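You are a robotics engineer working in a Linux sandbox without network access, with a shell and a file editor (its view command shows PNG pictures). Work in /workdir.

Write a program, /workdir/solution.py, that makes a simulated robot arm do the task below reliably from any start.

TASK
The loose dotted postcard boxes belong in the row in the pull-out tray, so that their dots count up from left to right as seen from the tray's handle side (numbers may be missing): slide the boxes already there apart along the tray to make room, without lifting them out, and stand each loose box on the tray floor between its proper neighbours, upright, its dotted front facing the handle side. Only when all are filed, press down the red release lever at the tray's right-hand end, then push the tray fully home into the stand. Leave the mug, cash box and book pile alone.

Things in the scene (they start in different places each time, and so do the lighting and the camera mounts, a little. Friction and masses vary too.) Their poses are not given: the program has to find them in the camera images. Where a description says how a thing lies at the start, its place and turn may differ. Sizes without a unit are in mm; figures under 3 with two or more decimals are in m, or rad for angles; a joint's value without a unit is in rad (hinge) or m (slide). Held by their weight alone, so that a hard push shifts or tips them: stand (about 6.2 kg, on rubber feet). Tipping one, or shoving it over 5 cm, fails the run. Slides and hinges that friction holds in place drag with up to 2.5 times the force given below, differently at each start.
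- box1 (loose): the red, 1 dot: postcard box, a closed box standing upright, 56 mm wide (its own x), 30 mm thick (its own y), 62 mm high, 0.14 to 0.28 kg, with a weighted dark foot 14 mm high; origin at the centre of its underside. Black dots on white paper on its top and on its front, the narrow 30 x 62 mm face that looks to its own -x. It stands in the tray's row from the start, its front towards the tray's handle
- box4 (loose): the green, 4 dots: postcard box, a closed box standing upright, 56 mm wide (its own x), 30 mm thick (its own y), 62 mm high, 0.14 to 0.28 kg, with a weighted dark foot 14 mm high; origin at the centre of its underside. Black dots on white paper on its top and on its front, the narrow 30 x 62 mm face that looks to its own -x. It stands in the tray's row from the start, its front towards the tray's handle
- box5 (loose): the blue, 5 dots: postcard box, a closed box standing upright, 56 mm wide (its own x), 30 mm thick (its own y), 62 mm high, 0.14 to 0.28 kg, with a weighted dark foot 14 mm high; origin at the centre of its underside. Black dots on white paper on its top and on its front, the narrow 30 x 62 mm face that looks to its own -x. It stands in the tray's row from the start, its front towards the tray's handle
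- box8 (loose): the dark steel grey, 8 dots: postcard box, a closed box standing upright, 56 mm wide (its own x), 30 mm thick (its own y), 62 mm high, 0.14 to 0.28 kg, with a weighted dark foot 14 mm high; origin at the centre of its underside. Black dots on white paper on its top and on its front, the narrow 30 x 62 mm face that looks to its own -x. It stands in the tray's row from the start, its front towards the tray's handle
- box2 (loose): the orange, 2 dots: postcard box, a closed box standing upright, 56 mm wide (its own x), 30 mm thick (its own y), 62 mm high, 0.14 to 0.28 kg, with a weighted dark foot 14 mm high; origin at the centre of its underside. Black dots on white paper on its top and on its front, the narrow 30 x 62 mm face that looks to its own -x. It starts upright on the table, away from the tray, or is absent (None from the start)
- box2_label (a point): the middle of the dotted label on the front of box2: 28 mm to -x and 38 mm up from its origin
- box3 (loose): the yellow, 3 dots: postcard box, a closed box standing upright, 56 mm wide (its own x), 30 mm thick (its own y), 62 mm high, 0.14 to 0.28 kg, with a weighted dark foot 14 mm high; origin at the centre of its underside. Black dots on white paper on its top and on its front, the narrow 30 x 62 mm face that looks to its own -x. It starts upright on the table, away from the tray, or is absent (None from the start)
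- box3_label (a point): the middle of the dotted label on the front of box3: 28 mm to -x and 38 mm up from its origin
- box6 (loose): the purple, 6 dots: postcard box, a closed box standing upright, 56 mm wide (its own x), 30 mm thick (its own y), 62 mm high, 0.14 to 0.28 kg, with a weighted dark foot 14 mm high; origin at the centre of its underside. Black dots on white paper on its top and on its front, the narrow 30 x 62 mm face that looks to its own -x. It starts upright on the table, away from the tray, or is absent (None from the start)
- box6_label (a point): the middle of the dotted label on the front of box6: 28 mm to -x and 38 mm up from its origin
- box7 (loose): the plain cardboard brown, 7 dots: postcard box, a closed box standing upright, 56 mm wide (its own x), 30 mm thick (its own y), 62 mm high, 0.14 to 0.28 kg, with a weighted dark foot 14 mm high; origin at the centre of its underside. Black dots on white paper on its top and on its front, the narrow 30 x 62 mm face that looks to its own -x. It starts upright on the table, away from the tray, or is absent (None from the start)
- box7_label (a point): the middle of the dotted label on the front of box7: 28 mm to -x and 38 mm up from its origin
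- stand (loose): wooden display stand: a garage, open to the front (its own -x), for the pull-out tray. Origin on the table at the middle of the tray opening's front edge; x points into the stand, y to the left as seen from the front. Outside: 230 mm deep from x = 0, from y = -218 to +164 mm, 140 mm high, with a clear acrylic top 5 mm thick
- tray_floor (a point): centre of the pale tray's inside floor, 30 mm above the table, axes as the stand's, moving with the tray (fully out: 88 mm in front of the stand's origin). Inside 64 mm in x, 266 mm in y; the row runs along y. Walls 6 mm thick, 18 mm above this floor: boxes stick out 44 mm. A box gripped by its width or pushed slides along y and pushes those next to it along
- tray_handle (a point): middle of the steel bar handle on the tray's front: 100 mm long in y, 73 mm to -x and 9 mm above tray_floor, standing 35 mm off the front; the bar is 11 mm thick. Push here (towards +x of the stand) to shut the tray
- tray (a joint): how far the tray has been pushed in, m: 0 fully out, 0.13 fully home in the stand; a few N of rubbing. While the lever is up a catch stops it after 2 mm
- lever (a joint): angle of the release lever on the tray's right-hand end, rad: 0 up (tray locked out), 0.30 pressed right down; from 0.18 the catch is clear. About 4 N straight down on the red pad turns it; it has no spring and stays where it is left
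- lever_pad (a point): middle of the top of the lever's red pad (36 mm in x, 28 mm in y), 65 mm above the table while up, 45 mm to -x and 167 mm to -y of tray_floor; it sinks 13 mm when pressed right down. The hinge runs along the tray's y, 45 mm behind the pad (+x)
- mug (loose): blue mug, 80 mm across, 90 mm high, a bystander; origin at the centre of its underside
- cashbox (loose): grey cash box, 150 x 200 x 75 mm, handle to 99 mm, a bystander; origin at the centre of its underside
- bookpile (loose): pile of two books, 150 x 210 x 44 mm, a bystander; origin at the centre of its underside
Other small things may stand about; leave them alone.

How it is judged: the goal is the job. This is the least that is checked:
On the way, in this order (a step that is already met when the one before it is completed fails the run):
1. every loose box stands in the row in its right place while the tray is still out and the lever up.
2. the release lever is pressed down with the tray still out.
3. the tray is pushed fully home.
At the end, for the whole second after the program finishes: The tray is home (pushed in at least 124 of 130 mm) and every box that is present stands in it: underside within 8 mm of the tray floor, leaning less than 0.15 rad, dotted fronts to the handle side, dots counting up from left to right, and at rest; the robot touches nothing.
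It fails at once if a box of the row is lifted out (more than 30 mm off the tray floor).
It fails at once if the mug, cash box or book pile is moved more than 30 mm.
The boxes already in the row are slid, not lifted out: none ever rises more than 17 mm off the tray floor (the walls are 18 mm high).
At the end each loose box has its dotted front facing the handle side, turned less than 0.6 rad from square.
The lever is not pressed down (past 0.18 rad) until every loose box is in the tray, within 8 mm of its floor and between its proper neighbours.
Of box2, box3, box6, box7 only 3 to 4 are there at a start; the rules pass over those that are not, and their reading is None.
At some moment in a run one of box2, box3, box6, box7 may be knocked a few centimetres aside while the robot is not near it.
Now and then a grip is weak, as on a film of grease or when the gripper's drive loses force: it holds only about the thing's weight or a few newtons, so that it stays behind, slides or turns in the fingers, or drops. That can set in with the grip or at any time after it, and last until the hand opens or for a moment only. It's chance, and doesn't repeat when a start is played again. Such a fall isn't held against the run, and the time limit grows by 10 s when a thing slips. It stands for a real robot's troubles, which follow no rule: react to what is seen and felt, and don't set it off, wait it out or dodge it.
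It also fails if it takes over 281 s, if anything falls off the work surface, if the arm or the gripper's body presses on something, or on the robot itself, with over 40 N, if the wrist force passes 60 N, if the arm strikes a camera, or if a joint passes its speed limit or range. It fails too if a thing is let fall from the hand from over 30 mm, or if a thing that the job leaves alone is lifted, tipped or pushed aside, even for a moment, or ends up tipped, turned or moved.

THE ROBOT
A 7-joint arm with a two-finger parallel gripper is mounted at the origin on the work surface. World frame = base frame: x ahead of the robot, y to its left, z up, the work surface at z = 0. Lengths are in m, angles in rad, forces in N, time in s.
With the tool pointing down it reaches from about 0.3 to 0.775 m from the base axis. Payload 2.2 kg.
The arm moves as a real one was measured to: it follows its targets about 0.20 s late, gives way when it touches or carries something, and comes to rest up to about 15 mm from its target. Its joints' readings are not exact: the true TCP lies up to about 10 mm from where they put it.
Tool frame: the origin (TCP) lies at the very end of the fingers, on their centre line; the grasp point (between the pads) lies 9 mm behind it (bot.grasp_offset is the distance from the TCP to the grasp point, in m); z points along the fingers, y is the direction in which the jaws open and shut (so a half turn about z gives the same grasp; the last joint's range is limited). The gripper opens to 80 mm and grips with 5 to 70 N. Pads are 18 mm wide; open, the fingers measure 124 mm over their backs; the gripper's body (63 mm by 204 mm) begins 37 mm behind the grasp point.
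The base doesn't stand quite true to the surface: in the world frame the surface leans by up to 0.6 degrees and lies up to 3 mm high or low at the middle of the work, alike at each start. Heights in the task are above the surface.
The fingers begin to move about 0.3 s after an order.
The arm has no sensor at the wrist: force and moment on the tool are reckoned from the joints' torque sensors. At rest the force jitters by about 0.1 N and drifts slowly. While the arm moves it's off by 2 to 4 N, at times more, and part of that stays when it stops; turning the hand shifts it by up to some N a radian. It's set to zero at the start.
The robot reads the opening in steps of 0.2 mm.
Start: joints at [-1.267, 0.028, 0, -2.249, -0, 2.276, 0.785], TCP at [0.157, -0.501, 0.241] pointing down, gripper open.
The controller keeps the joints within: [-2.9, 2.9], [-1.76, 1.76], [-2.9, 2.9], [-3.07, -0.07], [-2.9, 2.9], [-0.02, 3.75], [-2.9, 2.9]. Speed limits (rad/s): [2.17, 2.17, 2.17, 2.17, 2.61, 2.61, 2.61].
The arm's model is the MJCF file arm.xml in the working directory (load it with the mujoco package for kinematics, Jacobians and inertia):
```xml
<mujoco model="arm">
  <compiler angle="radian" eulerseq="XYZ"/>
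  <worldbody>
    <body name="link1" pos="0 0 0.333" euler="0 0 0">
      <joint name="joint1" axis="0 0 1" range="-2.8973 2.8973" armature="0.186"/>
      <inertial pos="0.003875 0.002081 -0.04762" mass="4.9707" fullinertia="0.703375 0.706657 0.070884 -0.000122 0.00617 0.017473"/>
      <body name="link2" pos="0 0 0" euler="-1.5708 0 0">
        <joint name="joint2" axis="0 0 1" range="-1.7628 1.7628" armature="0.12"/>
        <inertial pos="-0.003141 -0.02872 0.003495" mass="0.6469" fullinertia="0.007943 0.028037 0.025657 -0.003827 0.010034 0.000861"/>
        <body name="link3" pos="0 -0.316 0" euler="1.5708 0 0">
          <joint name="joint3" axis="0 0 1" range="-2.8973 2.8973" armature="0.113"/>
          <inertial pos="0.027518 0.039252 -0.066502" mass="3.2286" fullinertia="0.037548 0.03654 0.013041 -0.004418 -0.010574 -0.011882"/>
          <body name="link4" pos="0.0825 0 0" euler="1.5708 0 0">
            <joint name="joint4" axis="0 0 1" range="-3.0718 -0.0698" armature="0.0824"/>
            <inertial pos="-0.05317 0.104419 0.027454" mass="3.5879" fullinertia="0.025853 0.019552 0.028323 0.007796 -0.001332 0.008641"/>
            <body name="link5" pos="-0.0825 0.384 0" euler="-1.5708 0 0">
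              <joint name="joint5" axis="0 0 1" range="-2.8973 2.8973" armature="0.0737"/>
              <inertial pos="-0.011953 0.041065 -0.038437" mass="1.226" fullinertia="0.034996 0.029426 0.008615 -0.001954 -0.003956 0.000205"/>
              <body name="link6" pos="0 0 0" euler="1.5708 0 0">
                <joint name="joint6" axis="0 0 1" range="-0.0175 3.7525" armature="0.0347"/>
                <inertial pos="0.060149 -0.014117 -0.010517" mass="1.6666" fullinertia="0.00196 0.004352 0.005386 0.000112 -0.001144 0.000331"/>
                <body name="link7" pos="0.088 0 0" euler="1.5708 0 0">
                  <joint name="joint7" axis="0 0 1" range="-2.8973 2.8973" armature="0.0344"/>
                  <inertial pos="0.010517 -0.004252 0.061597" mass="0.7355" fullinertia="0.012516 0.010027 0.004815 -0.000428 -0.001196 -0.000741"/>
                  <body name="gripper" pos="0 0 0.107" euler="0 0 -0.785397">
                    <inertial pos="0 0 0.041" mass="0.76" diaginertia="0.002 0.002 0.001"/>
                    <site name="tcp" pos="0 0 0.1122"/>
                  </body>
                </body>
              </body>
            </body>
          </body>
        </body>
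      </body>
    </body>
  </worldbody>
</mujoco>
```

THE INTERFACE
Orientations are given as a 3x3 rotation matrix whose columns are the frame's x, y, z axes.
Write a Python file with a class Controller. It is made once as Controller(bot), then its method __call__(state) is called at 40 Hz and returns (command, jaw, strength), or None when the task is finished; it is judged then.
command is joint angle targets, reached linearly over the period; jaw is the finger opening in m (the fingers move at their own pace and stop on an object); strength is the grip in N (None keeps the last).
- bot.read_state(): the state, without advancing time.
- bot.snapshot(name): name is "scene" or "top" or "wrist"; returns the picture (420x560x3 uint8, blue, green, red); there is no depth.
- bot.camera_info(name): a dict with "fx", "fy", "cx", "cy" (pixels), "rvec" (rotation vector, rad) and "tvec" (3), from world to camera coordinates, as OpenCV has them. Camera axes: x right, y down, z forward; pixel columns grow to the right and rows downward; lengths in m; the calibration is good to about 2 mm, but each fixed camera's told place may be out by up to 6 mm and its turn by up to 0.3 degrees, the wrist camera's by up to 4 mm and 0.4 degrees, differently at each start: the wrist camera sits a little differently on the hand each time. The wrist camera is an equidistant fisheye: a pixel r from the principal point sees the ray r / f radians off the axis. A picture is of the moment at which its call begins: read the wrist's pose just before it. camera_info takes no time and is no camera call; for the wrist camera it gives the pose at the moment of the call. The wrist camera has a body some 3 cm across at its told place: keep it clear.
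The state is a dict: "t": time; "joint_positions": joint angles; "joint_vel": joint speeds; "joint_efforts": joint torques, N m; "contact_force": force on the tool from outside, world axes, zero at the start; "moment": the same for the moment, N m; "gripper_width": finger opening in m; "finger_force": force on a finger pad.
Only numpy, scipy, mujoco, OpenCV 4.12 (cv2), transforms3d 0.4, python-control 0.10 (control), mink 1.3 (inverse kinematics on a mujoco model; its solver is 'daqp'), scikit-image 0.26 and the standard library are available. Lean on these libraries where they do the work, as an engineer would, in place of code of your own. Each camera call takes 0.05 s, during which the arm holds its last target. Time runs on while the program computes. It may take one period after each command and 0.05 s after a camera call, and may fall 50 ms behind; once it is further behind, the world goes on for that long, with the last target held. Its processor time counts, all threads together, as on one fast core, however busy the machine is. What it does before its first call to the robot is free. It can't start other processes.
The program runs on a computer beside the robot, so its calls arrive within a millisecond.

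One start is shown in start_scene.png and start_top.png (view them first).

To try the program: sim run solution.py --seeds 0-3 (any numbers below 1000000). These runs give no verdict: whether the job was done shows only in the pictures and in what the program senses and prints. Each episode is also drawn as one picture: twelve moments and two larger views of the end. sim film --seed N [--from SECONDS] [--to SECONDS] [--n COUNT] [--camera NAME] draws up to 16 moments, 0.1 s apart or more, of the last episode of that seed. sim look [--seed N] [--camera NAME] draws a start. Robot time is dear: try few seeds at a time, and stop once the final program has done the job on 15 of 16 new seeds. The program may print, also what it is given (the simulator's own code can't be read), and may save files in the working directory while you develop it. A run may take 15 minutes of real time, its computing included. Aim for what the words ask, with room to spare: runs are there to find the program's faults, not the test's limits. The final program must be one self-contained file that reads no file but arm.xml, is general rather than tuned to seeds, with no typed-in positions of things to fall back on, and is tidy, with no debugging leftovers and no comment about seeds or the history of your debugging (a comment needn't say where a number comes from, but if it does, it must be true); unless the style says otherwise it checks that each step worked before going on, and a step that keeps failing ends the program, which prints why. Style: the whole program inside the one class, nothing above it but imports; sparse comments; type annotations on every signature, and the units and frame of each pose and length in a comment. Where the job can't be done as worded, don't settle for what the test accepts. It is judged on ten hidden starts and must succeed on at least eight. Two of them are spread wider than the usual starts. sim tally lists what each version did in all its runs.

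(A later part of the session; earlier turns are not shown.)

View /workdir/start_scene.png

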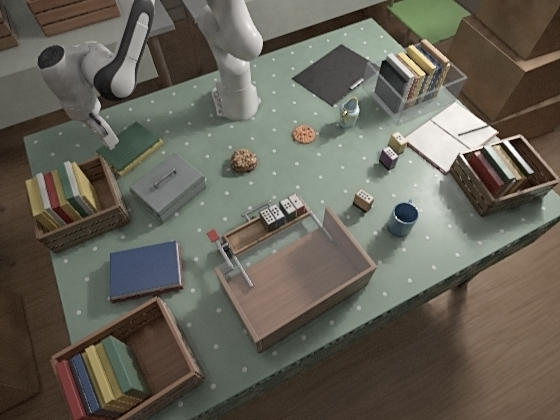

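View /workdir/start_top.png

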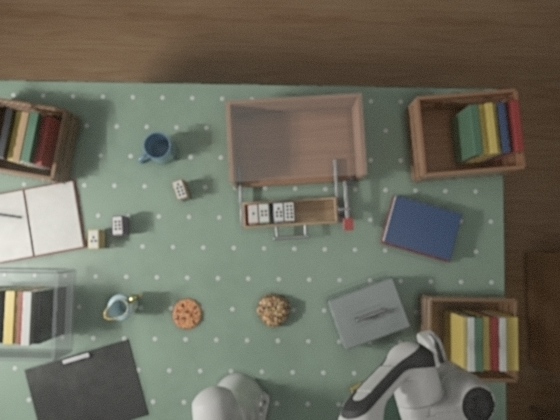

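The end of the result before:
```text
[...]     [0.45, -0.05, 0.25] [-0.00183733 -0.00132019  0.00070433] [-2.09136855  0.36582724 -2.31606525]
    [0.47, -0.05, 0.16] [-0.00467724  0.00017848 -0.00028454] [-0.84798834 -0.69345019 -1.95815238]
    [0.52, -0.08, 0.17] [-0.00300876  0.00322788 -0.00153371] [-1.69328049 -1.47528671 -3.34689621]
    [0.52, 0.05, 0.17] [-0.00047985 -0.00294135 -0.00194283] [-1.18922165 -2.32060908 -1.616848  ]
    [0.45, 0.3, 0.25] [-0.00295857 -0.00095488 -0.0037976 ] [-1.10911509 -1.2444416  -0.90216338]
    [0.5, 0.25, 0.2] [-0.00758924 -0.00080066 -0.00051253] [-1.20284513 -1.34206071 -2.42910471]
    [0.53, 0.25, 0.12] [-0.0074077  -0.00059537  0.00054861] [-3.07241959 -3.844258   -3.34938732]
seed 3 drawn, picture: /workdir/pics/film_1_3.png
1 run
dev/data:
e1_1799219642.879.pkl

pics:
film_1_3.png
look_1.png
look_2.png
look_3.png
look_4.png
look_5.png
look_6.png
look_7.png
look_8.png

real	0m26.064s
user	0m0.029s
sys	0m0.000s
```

```bash
cd /workdir; cat > dev/v.py <<'E'
import pickle,glob,cv2,numpy as np
np.set_printoptions(precision=4,suppress=True,linewidth=160)
log,pics=pickle.load(open(sorted(glob.glob('dev/data/e1*'))[0],'rb'))
W=[p for p in pics if p['name']=='wrist']
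for p in W:
    R=cv2.Rodrigues(p['ci']['rvec'])[0]; c=-R.T@p['ci']['tvec']; a,B=p['fk']
    print(B.T@(c-a), (B.T@R.T).ravel(), p['st']['gripper_width'])
im=[p['im'] for p in W[1:10]]
cv2.imwrite('m.png',np.vstack([np.hstack(im[i:i+3]) for i in (0,3,6)]))
E
python dev/v.py
```

View /workdir/m.png

View /workdir/pics/film_1_3.png

```text
[ 0.0725 -0.0186 -0.0909] [-0.0009 -0.943  -0.3328  1.     -0.0009 -0.0003 -0.     -0.3328  0.943 ] 0.080411
[ 0.0724 -0.0186 -0.0909] [-0.0009 -0.943  -0.3328  1.     -0.0008 -0.0003 -0.     -0.3328  0.943 ] 0.080029
[ 0.0724 -0.0186 -0.0909] [-0.0009 -0.943  -0.3329  1.     -0.0009 -0.0003  0.     -0.3329  0.943 ] 0.080029
[ 0.0725 -0.0186 -0.0909] [-0.0008 -0.943  -0.3328  1.     -0.0007 -0.0004  0.0001 -0.3328  0.943 ] 0.080029
[ 0.0725 -0.0186 -0.0909] [-0.0009 -0.943  -0.3328  1.     -0.0008 -0.0003  0.     -0.3328  0.943 ] 0.080029
[ 0.0725 -0.0186 -0.0909] [-0.0009 -0.943  -0.3328  1.     -0.0008 -0.0004  0.0001 -0.3328  0.943 ] 0.080029
[ 0.0725 -0.0187 -0.0909] [-0.0009 -0.943  -0.3328  1.     -0.0008 -0.0003  0.     -0.3328  0.943 ] 0.080029
[ 0.0724 -0.0186 -0.0909] [-0.0009 -0.943  -0.3329  1.     -0.0008 -0.0004  0.0001 -0.3329  0.943 ] 0.080029
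[ 0.0724 -0.0186 -0.0909] [-0.0009 -0.943  -0.3329  1.     -0.0008 -0.0004  0.0001 -0.3329  0.943 ] 0.000382
[ 0.0724 -0.0186 -0.0909] [-0.0009 -0.943  -0.3329  1.     -0.0008 -0.0003  0.     -0.3329  0.943 ] 0.055963
```

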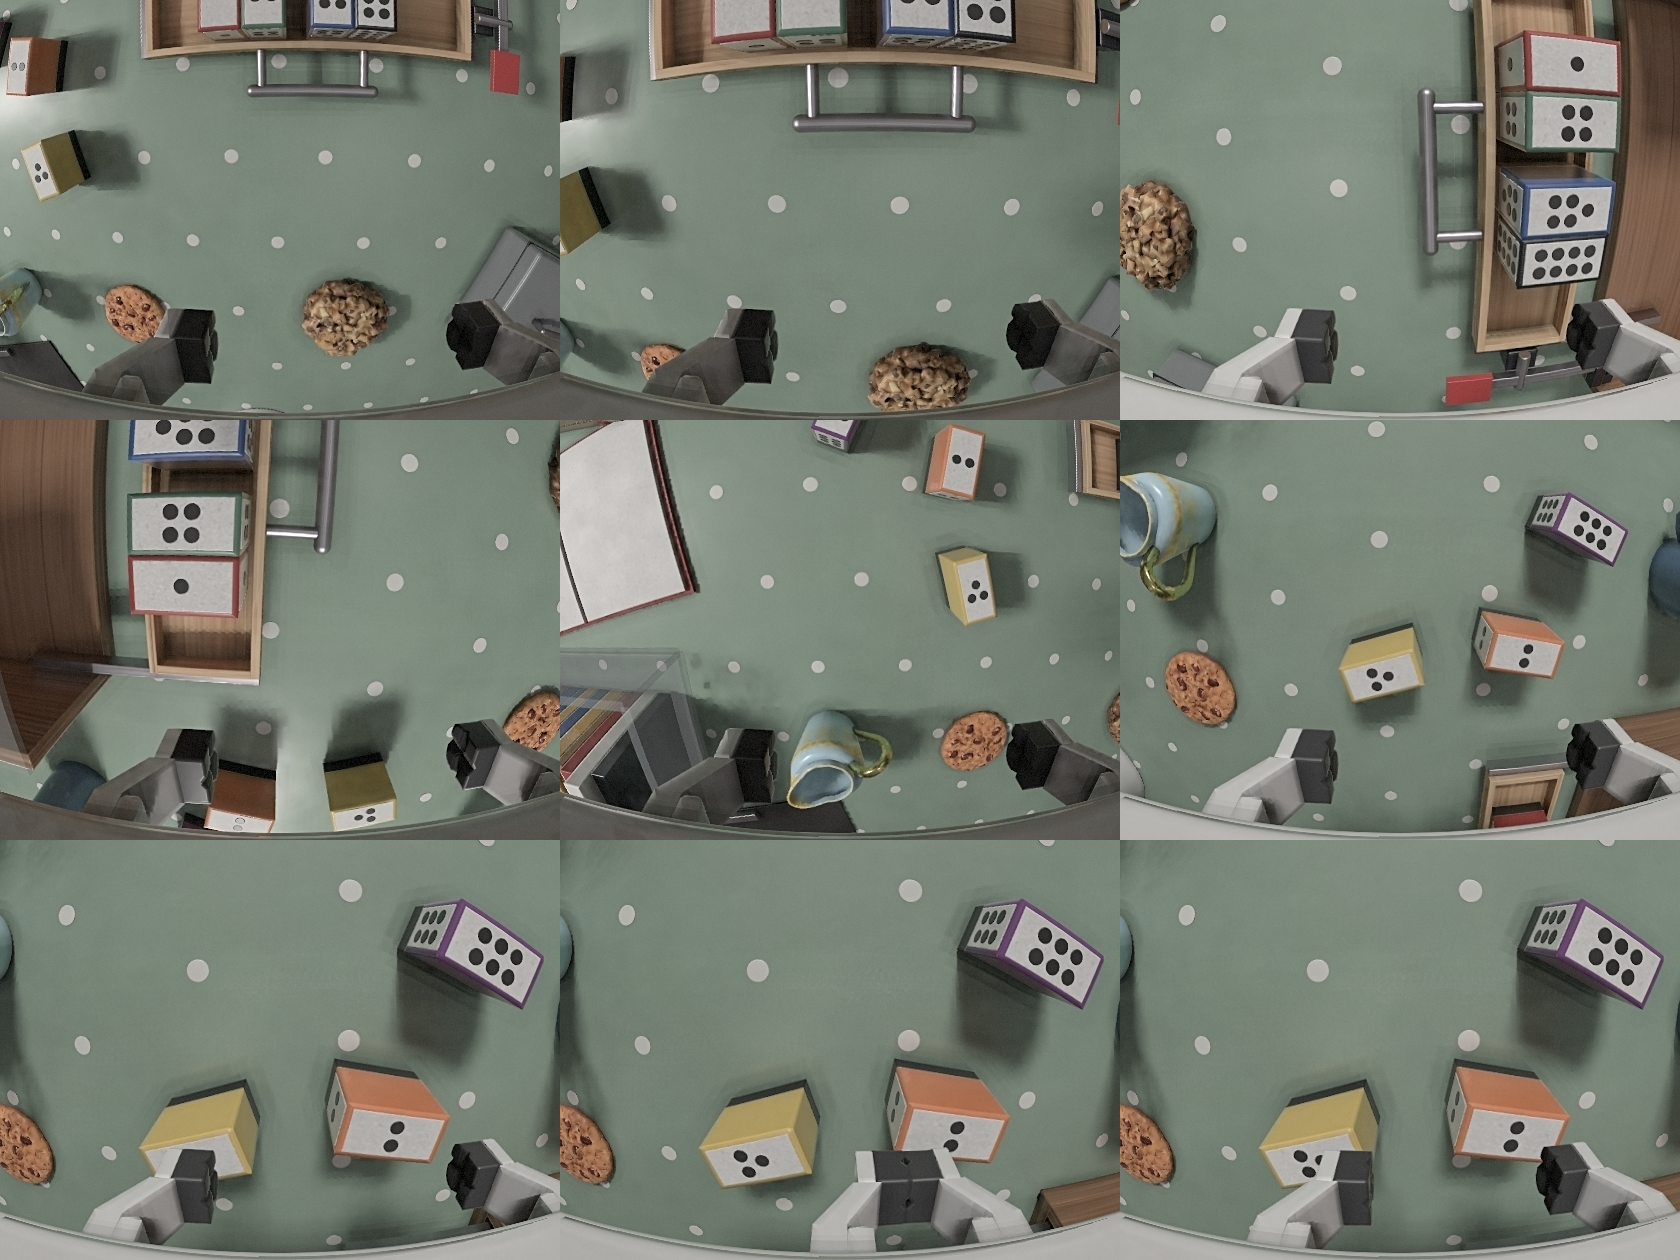

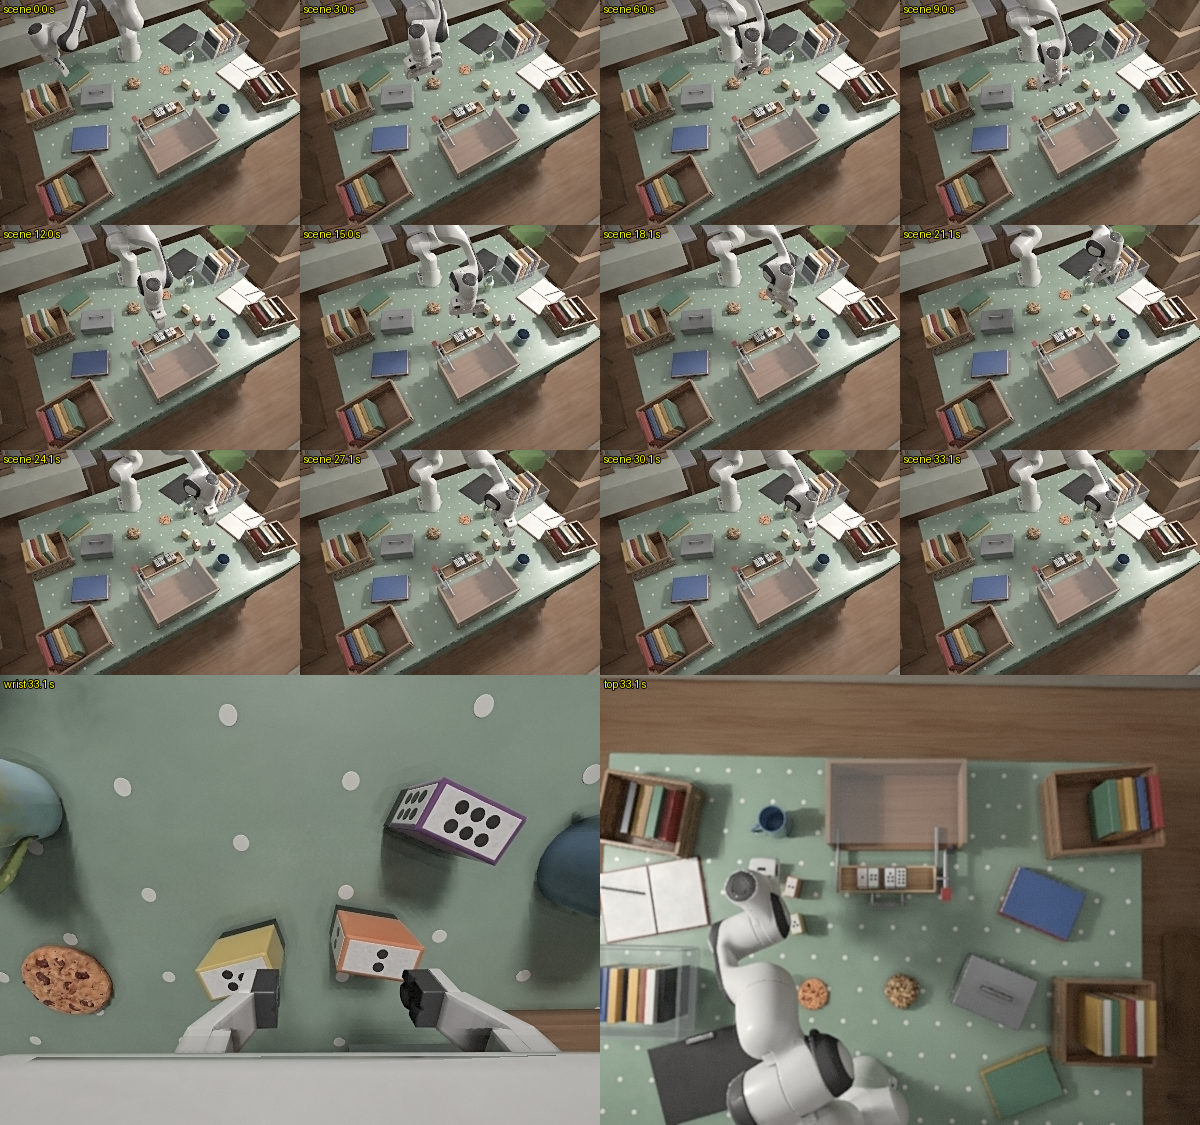

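```bash
cd /workdir; cat > dev/u.py <<'E'
import pickle,glob,cv2,numpy as np
np.set_printoptions(precision=4,suppress=True,linewidth=170)
def load(pat,i=-1): return pickle.load(open(sorted(glob.glob('dev/data/'+pat))[i],'rb'))
def proj(p,X):
    ci=p['ci'];R=cv2.Rodrigues(ci['rvec'])[0]; c=X@R.T+ci['tvec']
    r=np.hypot(c[...,0],c[...,1])+1e-12
    k=np.arctan2(r,c[...,2])/r if p['name']=='wrist' else 1/c[...,2]
    return np.stack([ci['fx']*c[...,0]*k+ci['cx'],ci['fy']*c[...,1]*k+ci['cy']],-1)
def rect(p,x0,x1,y0,y1,z,res):
    xs=np.arange(x1,x0,-res);ys=np.arange(y1,y0,-res)
    X=np.stack(np.broadcast_arrays(xs[:,None],ys[None],z),-1); uv=proj(p,X).astype('f4')
    return cv2.remap(p['im'],uv[...,0],uv[...,1],cv2.INTER_CUBIC)
E
cat > dev/v.py <<'E'
from u import *
log,pics=load('e1*')
W=[p for p in pics if p['name']=='wrist']
a=rect(W[3],0.5,0.62,-0.08,0.08,0.092,0.0002)
b=rect(W[4],0.5,0.62,-0.08,0.08,0.092,0.0002)
c=cv2.resize(W[8]['im'][270:420,230:430],None,fx=4,fy=4,interpolation=cv2.INTER_CUBIC)
d=cv2.resize(W[3]['im'][270:420,310:510],None,fx=4,fy=4,interpolation=cv2.INTER_CUBIC)
cv2.imwrite('m.png',np.vstack([np.hstack([a[:600,:800],b[:600,:800]]),np.hstack([c,d])]))
T=[p for p in pics if p['name']=='top'][0];S=[p for p in pics if p['name']=='scene'][0]
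cv2.imwrite('m2.png',np.vstack([rect(T,0.3,0.9,-0.45,0.65,0.062,0.001),rect(S,0.3,0.9,-0.45,0.65,0.062,0.001)]))
for p in (T,S):
    R=cv2.Rodrigues(p['ci']['rvec'])[0]; print(-R.T@p['ci']['tvec'])
E
PYTHONPATH=dev python dev/v.py
```

View /workdir/m.png

View /workdir/m2.png

```text
Traceback (most recent call last):
  File "/workdir/dev/v.py", line 1, in <module>
    from u import *
  File "/workdir/dev/u.py", line 1, in <module>
    import pickle,glob,cv2,numpy as np
ModuleNotFoundError: No module named 'cv2'
```

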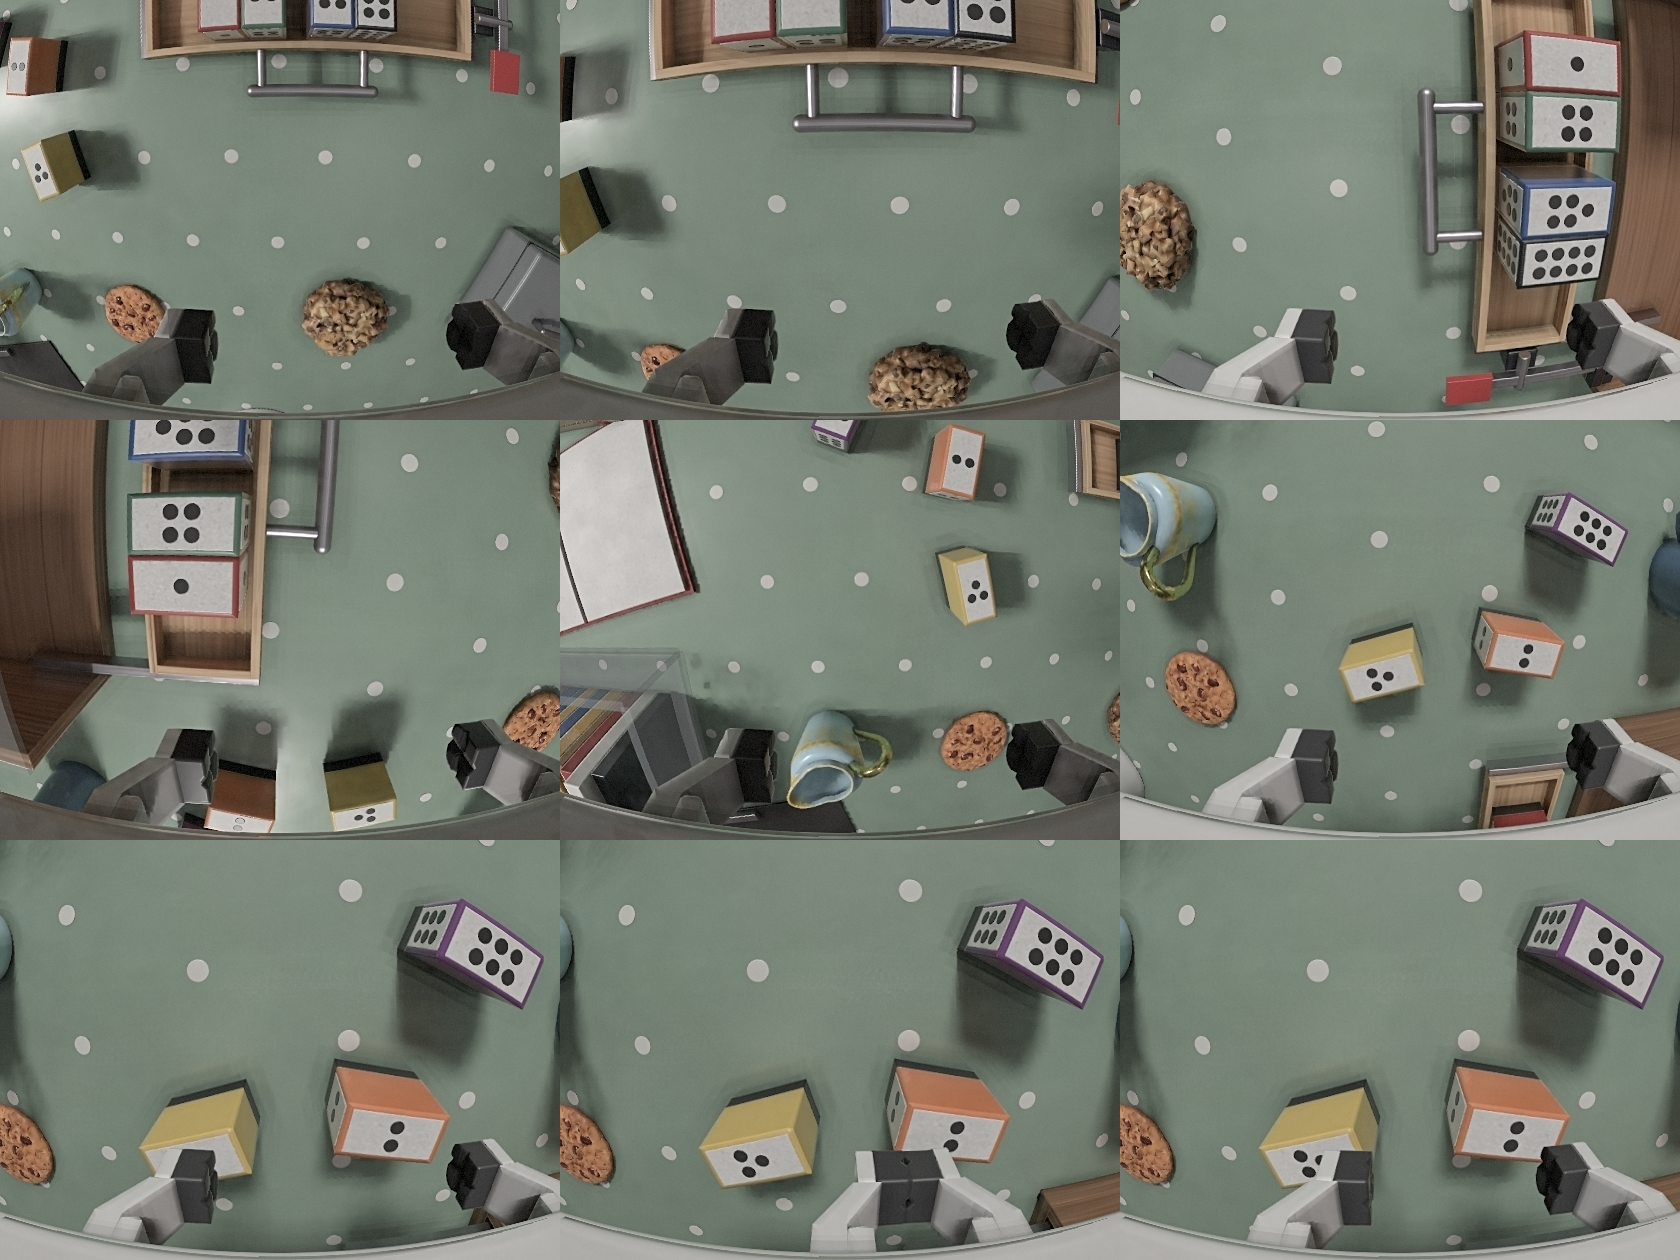

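```text
The path /workdir/m2.png does not exist. Please provide a valid path.
```

```bash
cd /workdir; python dev/v.py
```

View /workdir/m.png

View /workdir/m2.png

```text
[ 0.4554 -0.1005  1.4604]
[ 1.1079 -0.3952  1.1245]
```

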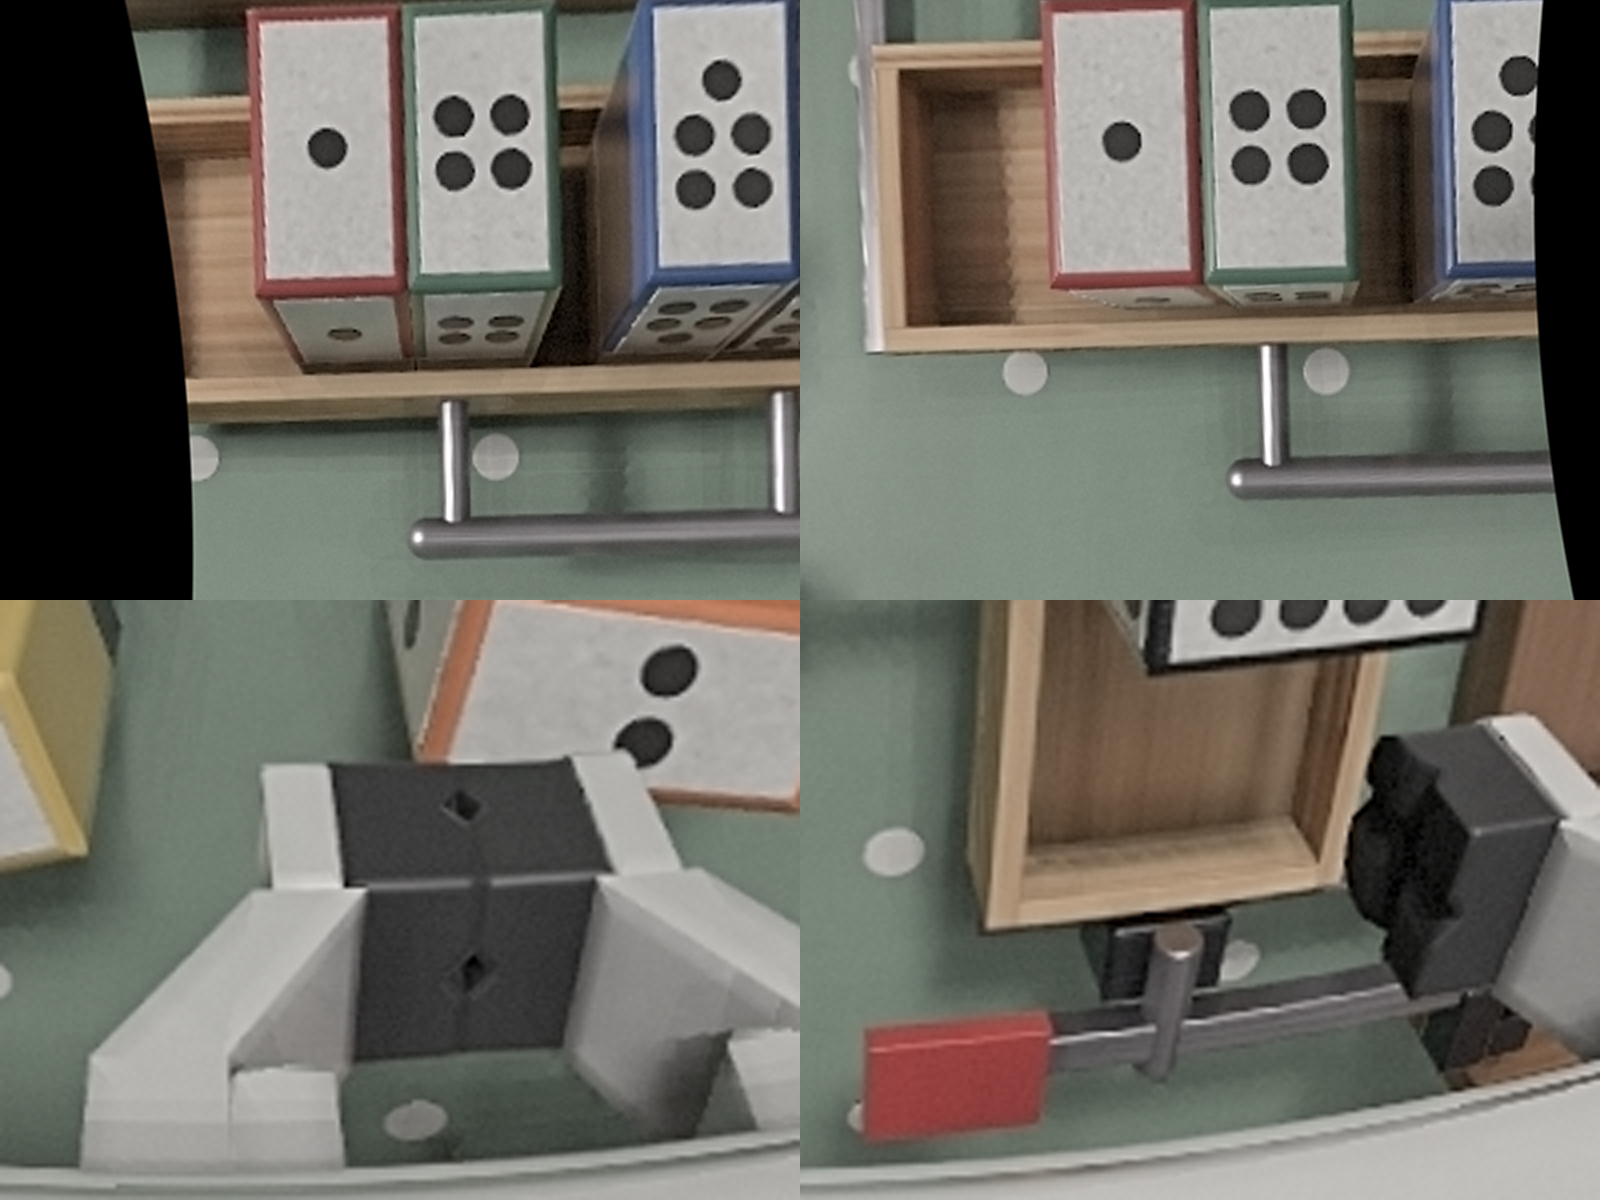

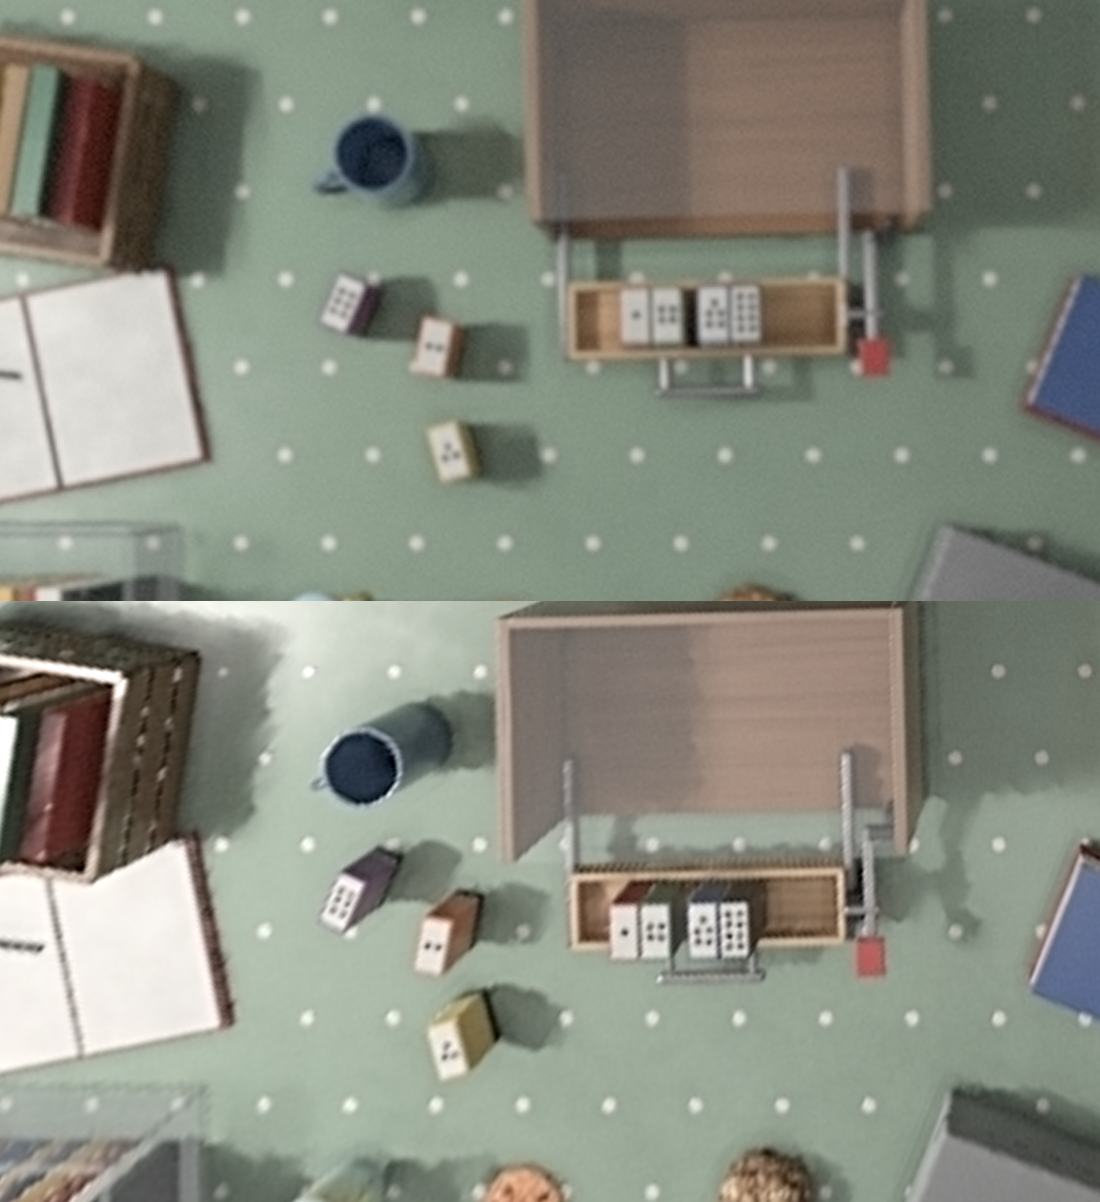

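```bash
cd /workdir; python -c "import matplotlib; print(matplotlib.__version__)"; cat > dev/v.py <<'E'
from u import *
import mujoco
log,pics=load('e1*')
t=np.array([l['t'] for l in log]);q=np.array([l['joint_positions'] for l in log]);c=np.array([l['cmd'] for l in log]);v=np.array([l['joint_vel'] for l in log]);tau=np.array([l['joint_efforts'] for l in log]);F=np.array([l['contact_force'] for l in log])
m=mujoco.MjModel.from_xml_path('arm.xml');d=mujoco.MjData(m)
def plot(series,h=150,w=1600):
    out=[]
    for S in series:
        im=np.full((h,w,3),255,'u1'); a=max(np.abs(s).max() for s in S)
        cv2.line(im,(0,h//2),(w,h//2),(200,200,200))
        for s,col in zip(S,[(255,0,0),(0,0,255),(0,160,0)]):
            cv2.polylines(im,[np.c_[np.arange(len(s))*w/len(s),h/2-s/a*h/2].astype('i4')],0,col)
        cv2.putText(im,f'{a:.4f}',(0,15),0,.5,(0,0,0)); out.append(im)
    return np.vstack(out)
cv2.imwrite('m.png',plot([[c[:,j]-q[:,j],v[:,j]*0.2,c[:,j]-q[:,j]-v[:,j]*0.2] for j in range(7)]+[F.T]))
for j in range(7):
  best=[]
  for dl in range(0,9):
    e=(np.roll(c[:,j],dl)-q[:,j])[10:]; a=np.gradient(v[:,j],0.025)[10:]
    A=np.c_[v[10:,j],np.tanh(v[10:,j]/0.01),a]; k=np.abs(v[10:,j])>0.02
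    x,r=np.linalg.lstsq(A[k],e[k])[:2]; best.append((np.sqrt(r[0]/k.sum()),dl,x))
  print(j,min(best,key=lambda b:b[0]))
print(q[60:75,0]);print(q[-10:]);print(F[-10:])
w=np.array([l['gripper_width'] for l in log]);print(w[-125:])
E
python dev/v.py
```

View /workdir/m.png

```text
3.11.2
0 (np.float64(0.005000443860842829), 2, array([0.1319, 0.0154, 0.0036]))
1 (np.float64(0.007650151448186247), 0, array([0.283 , 0.0081, 0.0355]))
2 (np.float64(0.008436434212002613), 0, array([0.0809, 0.0156, 0.0232]))
3 (np.float64(0.007644885374119403), 5, array([ 0.1488,  0.0148, -0.0052]))
4 (np.float64(0.0018421979250072386), 8, array([ 0.1029,  0.0166, -0.0022]))
5 (np.float64(0.008622453374306496), 8, array([ 0.0489,  0.0126, -0.0042]))
6 (np.float64(0.0066049266576407905), 3, array([0.1472, 0.0165, 0.004 ]))
[-0.952  -0.9384 -0.9247 -0.911  -0.8973 -0.8836 -0.8698 -0.8563 -0.8427 -0.8294 -0.8161 -0.803  -0.7901 -0.7773 -0.7648]
[[ 0.4452  0.3825 -0.0008 -2.1054  0.0078  2.4767 -0.3292]
 [ 0.4452  0.3825 -0.0008 -2.1053  0.0078  2.4767 -0.3292]
 [ 0.4452  0.3825 -0.0008 -2.1054  0.0078  2.4767 -0.3292]
 [ 0.4453  0.3825 -0.0008 -2.1054  0.0078  2.4767 -0.3292]
 [ 0.4452  0.3825 -0.0009 -2.1054  0.0079  2.4767 -0.3292]
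 [ 0.4452  0.3825 -0.0008 -2.1054  0.0079  2.4767 -0.3292]
 [ 0.4453  0.3825 -0.0008 -2.1054  0.0078  2.4767 -0.3292]
 [ 0.4452  0.3825 -0.0008 -2.1053  0.0079  2.4767 -0.3292]
 [ 0.4452  0.3826 -0.0009 -2.1054  0.0078  2.4767 -0.3292]
 [ 0.4453  0.3826 -0.0008 -2.1054  0.0078  2.4767 -0.3292]]
[[-2.8051 -3.6524 -3.0833]
 [-2.8059 -3.5409 -3.1742]
 [-2.7752 -3.5644 -3.1749]
 [-2.7841 -3.6526 -3.1441]
 [-2.8691 -3.6688 -3.1079]
 [-2.8215 -3.656  -3.2015]
 [-2.8932 -3.664  -3.1542]
 [-2.8216 -3.629  -3.2166]
 [-2.8821 -3.6624 -3.1763]
 [-2.7224 -3.6734 -3.1176]]
[0.08   0.08   0.08   0.08   0.08   0.08   0.08   0.08   0.08   0.08   0.08   0.08   0.08   0.08   0.08   0.08   0.08   0.08   0.0793 0.0777 0.076  0.0737 0.0716 0.0691
 0.0667 0.0644 0.0619 0.0594 0.0569 0.0544 0.0518 0.0493 0.0468 0.0443 0.0418 0.0393 0.0369 0.0344 0.0319 0.0294 0.0269 0.0243 0.0218 0.0193 0.0168 0.0143 0.0118 0.0094
 0.0069 0.0044 0.0025 0.0015 0.001  0.0006 0.0004 0.0004 0.0004 0.0004 0.0004 0.0004 0.0004 0.0004 0.0004 0.0004 0.0004 0.0004 0.0004 0.0004 0.0004 0.0004 0.0004 0.0004
 0.0004 0.0004 0.0004 0.0004 0.0004 0.0004 0.0011 0.0027 0.0046 0.0067 0.009  0.0113 0.0138 0.0162 0.0187 0.0212 0.0237 0.0262 0.0287 0.0311 0.0336 0.0361 0.0386 0.0411
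 0.0435 0.046  0.0485 0.0512 0.0531 0.0542 0.055  0.0554 0.0556 0.0558 0.056  0.056  0.056  0.056  0.056  0.056  0.056  0.056  0.056  0.056  0.056  0.056  0.056  0.056
 0.056  0.056  0.056  0.056  0.056 ]
```

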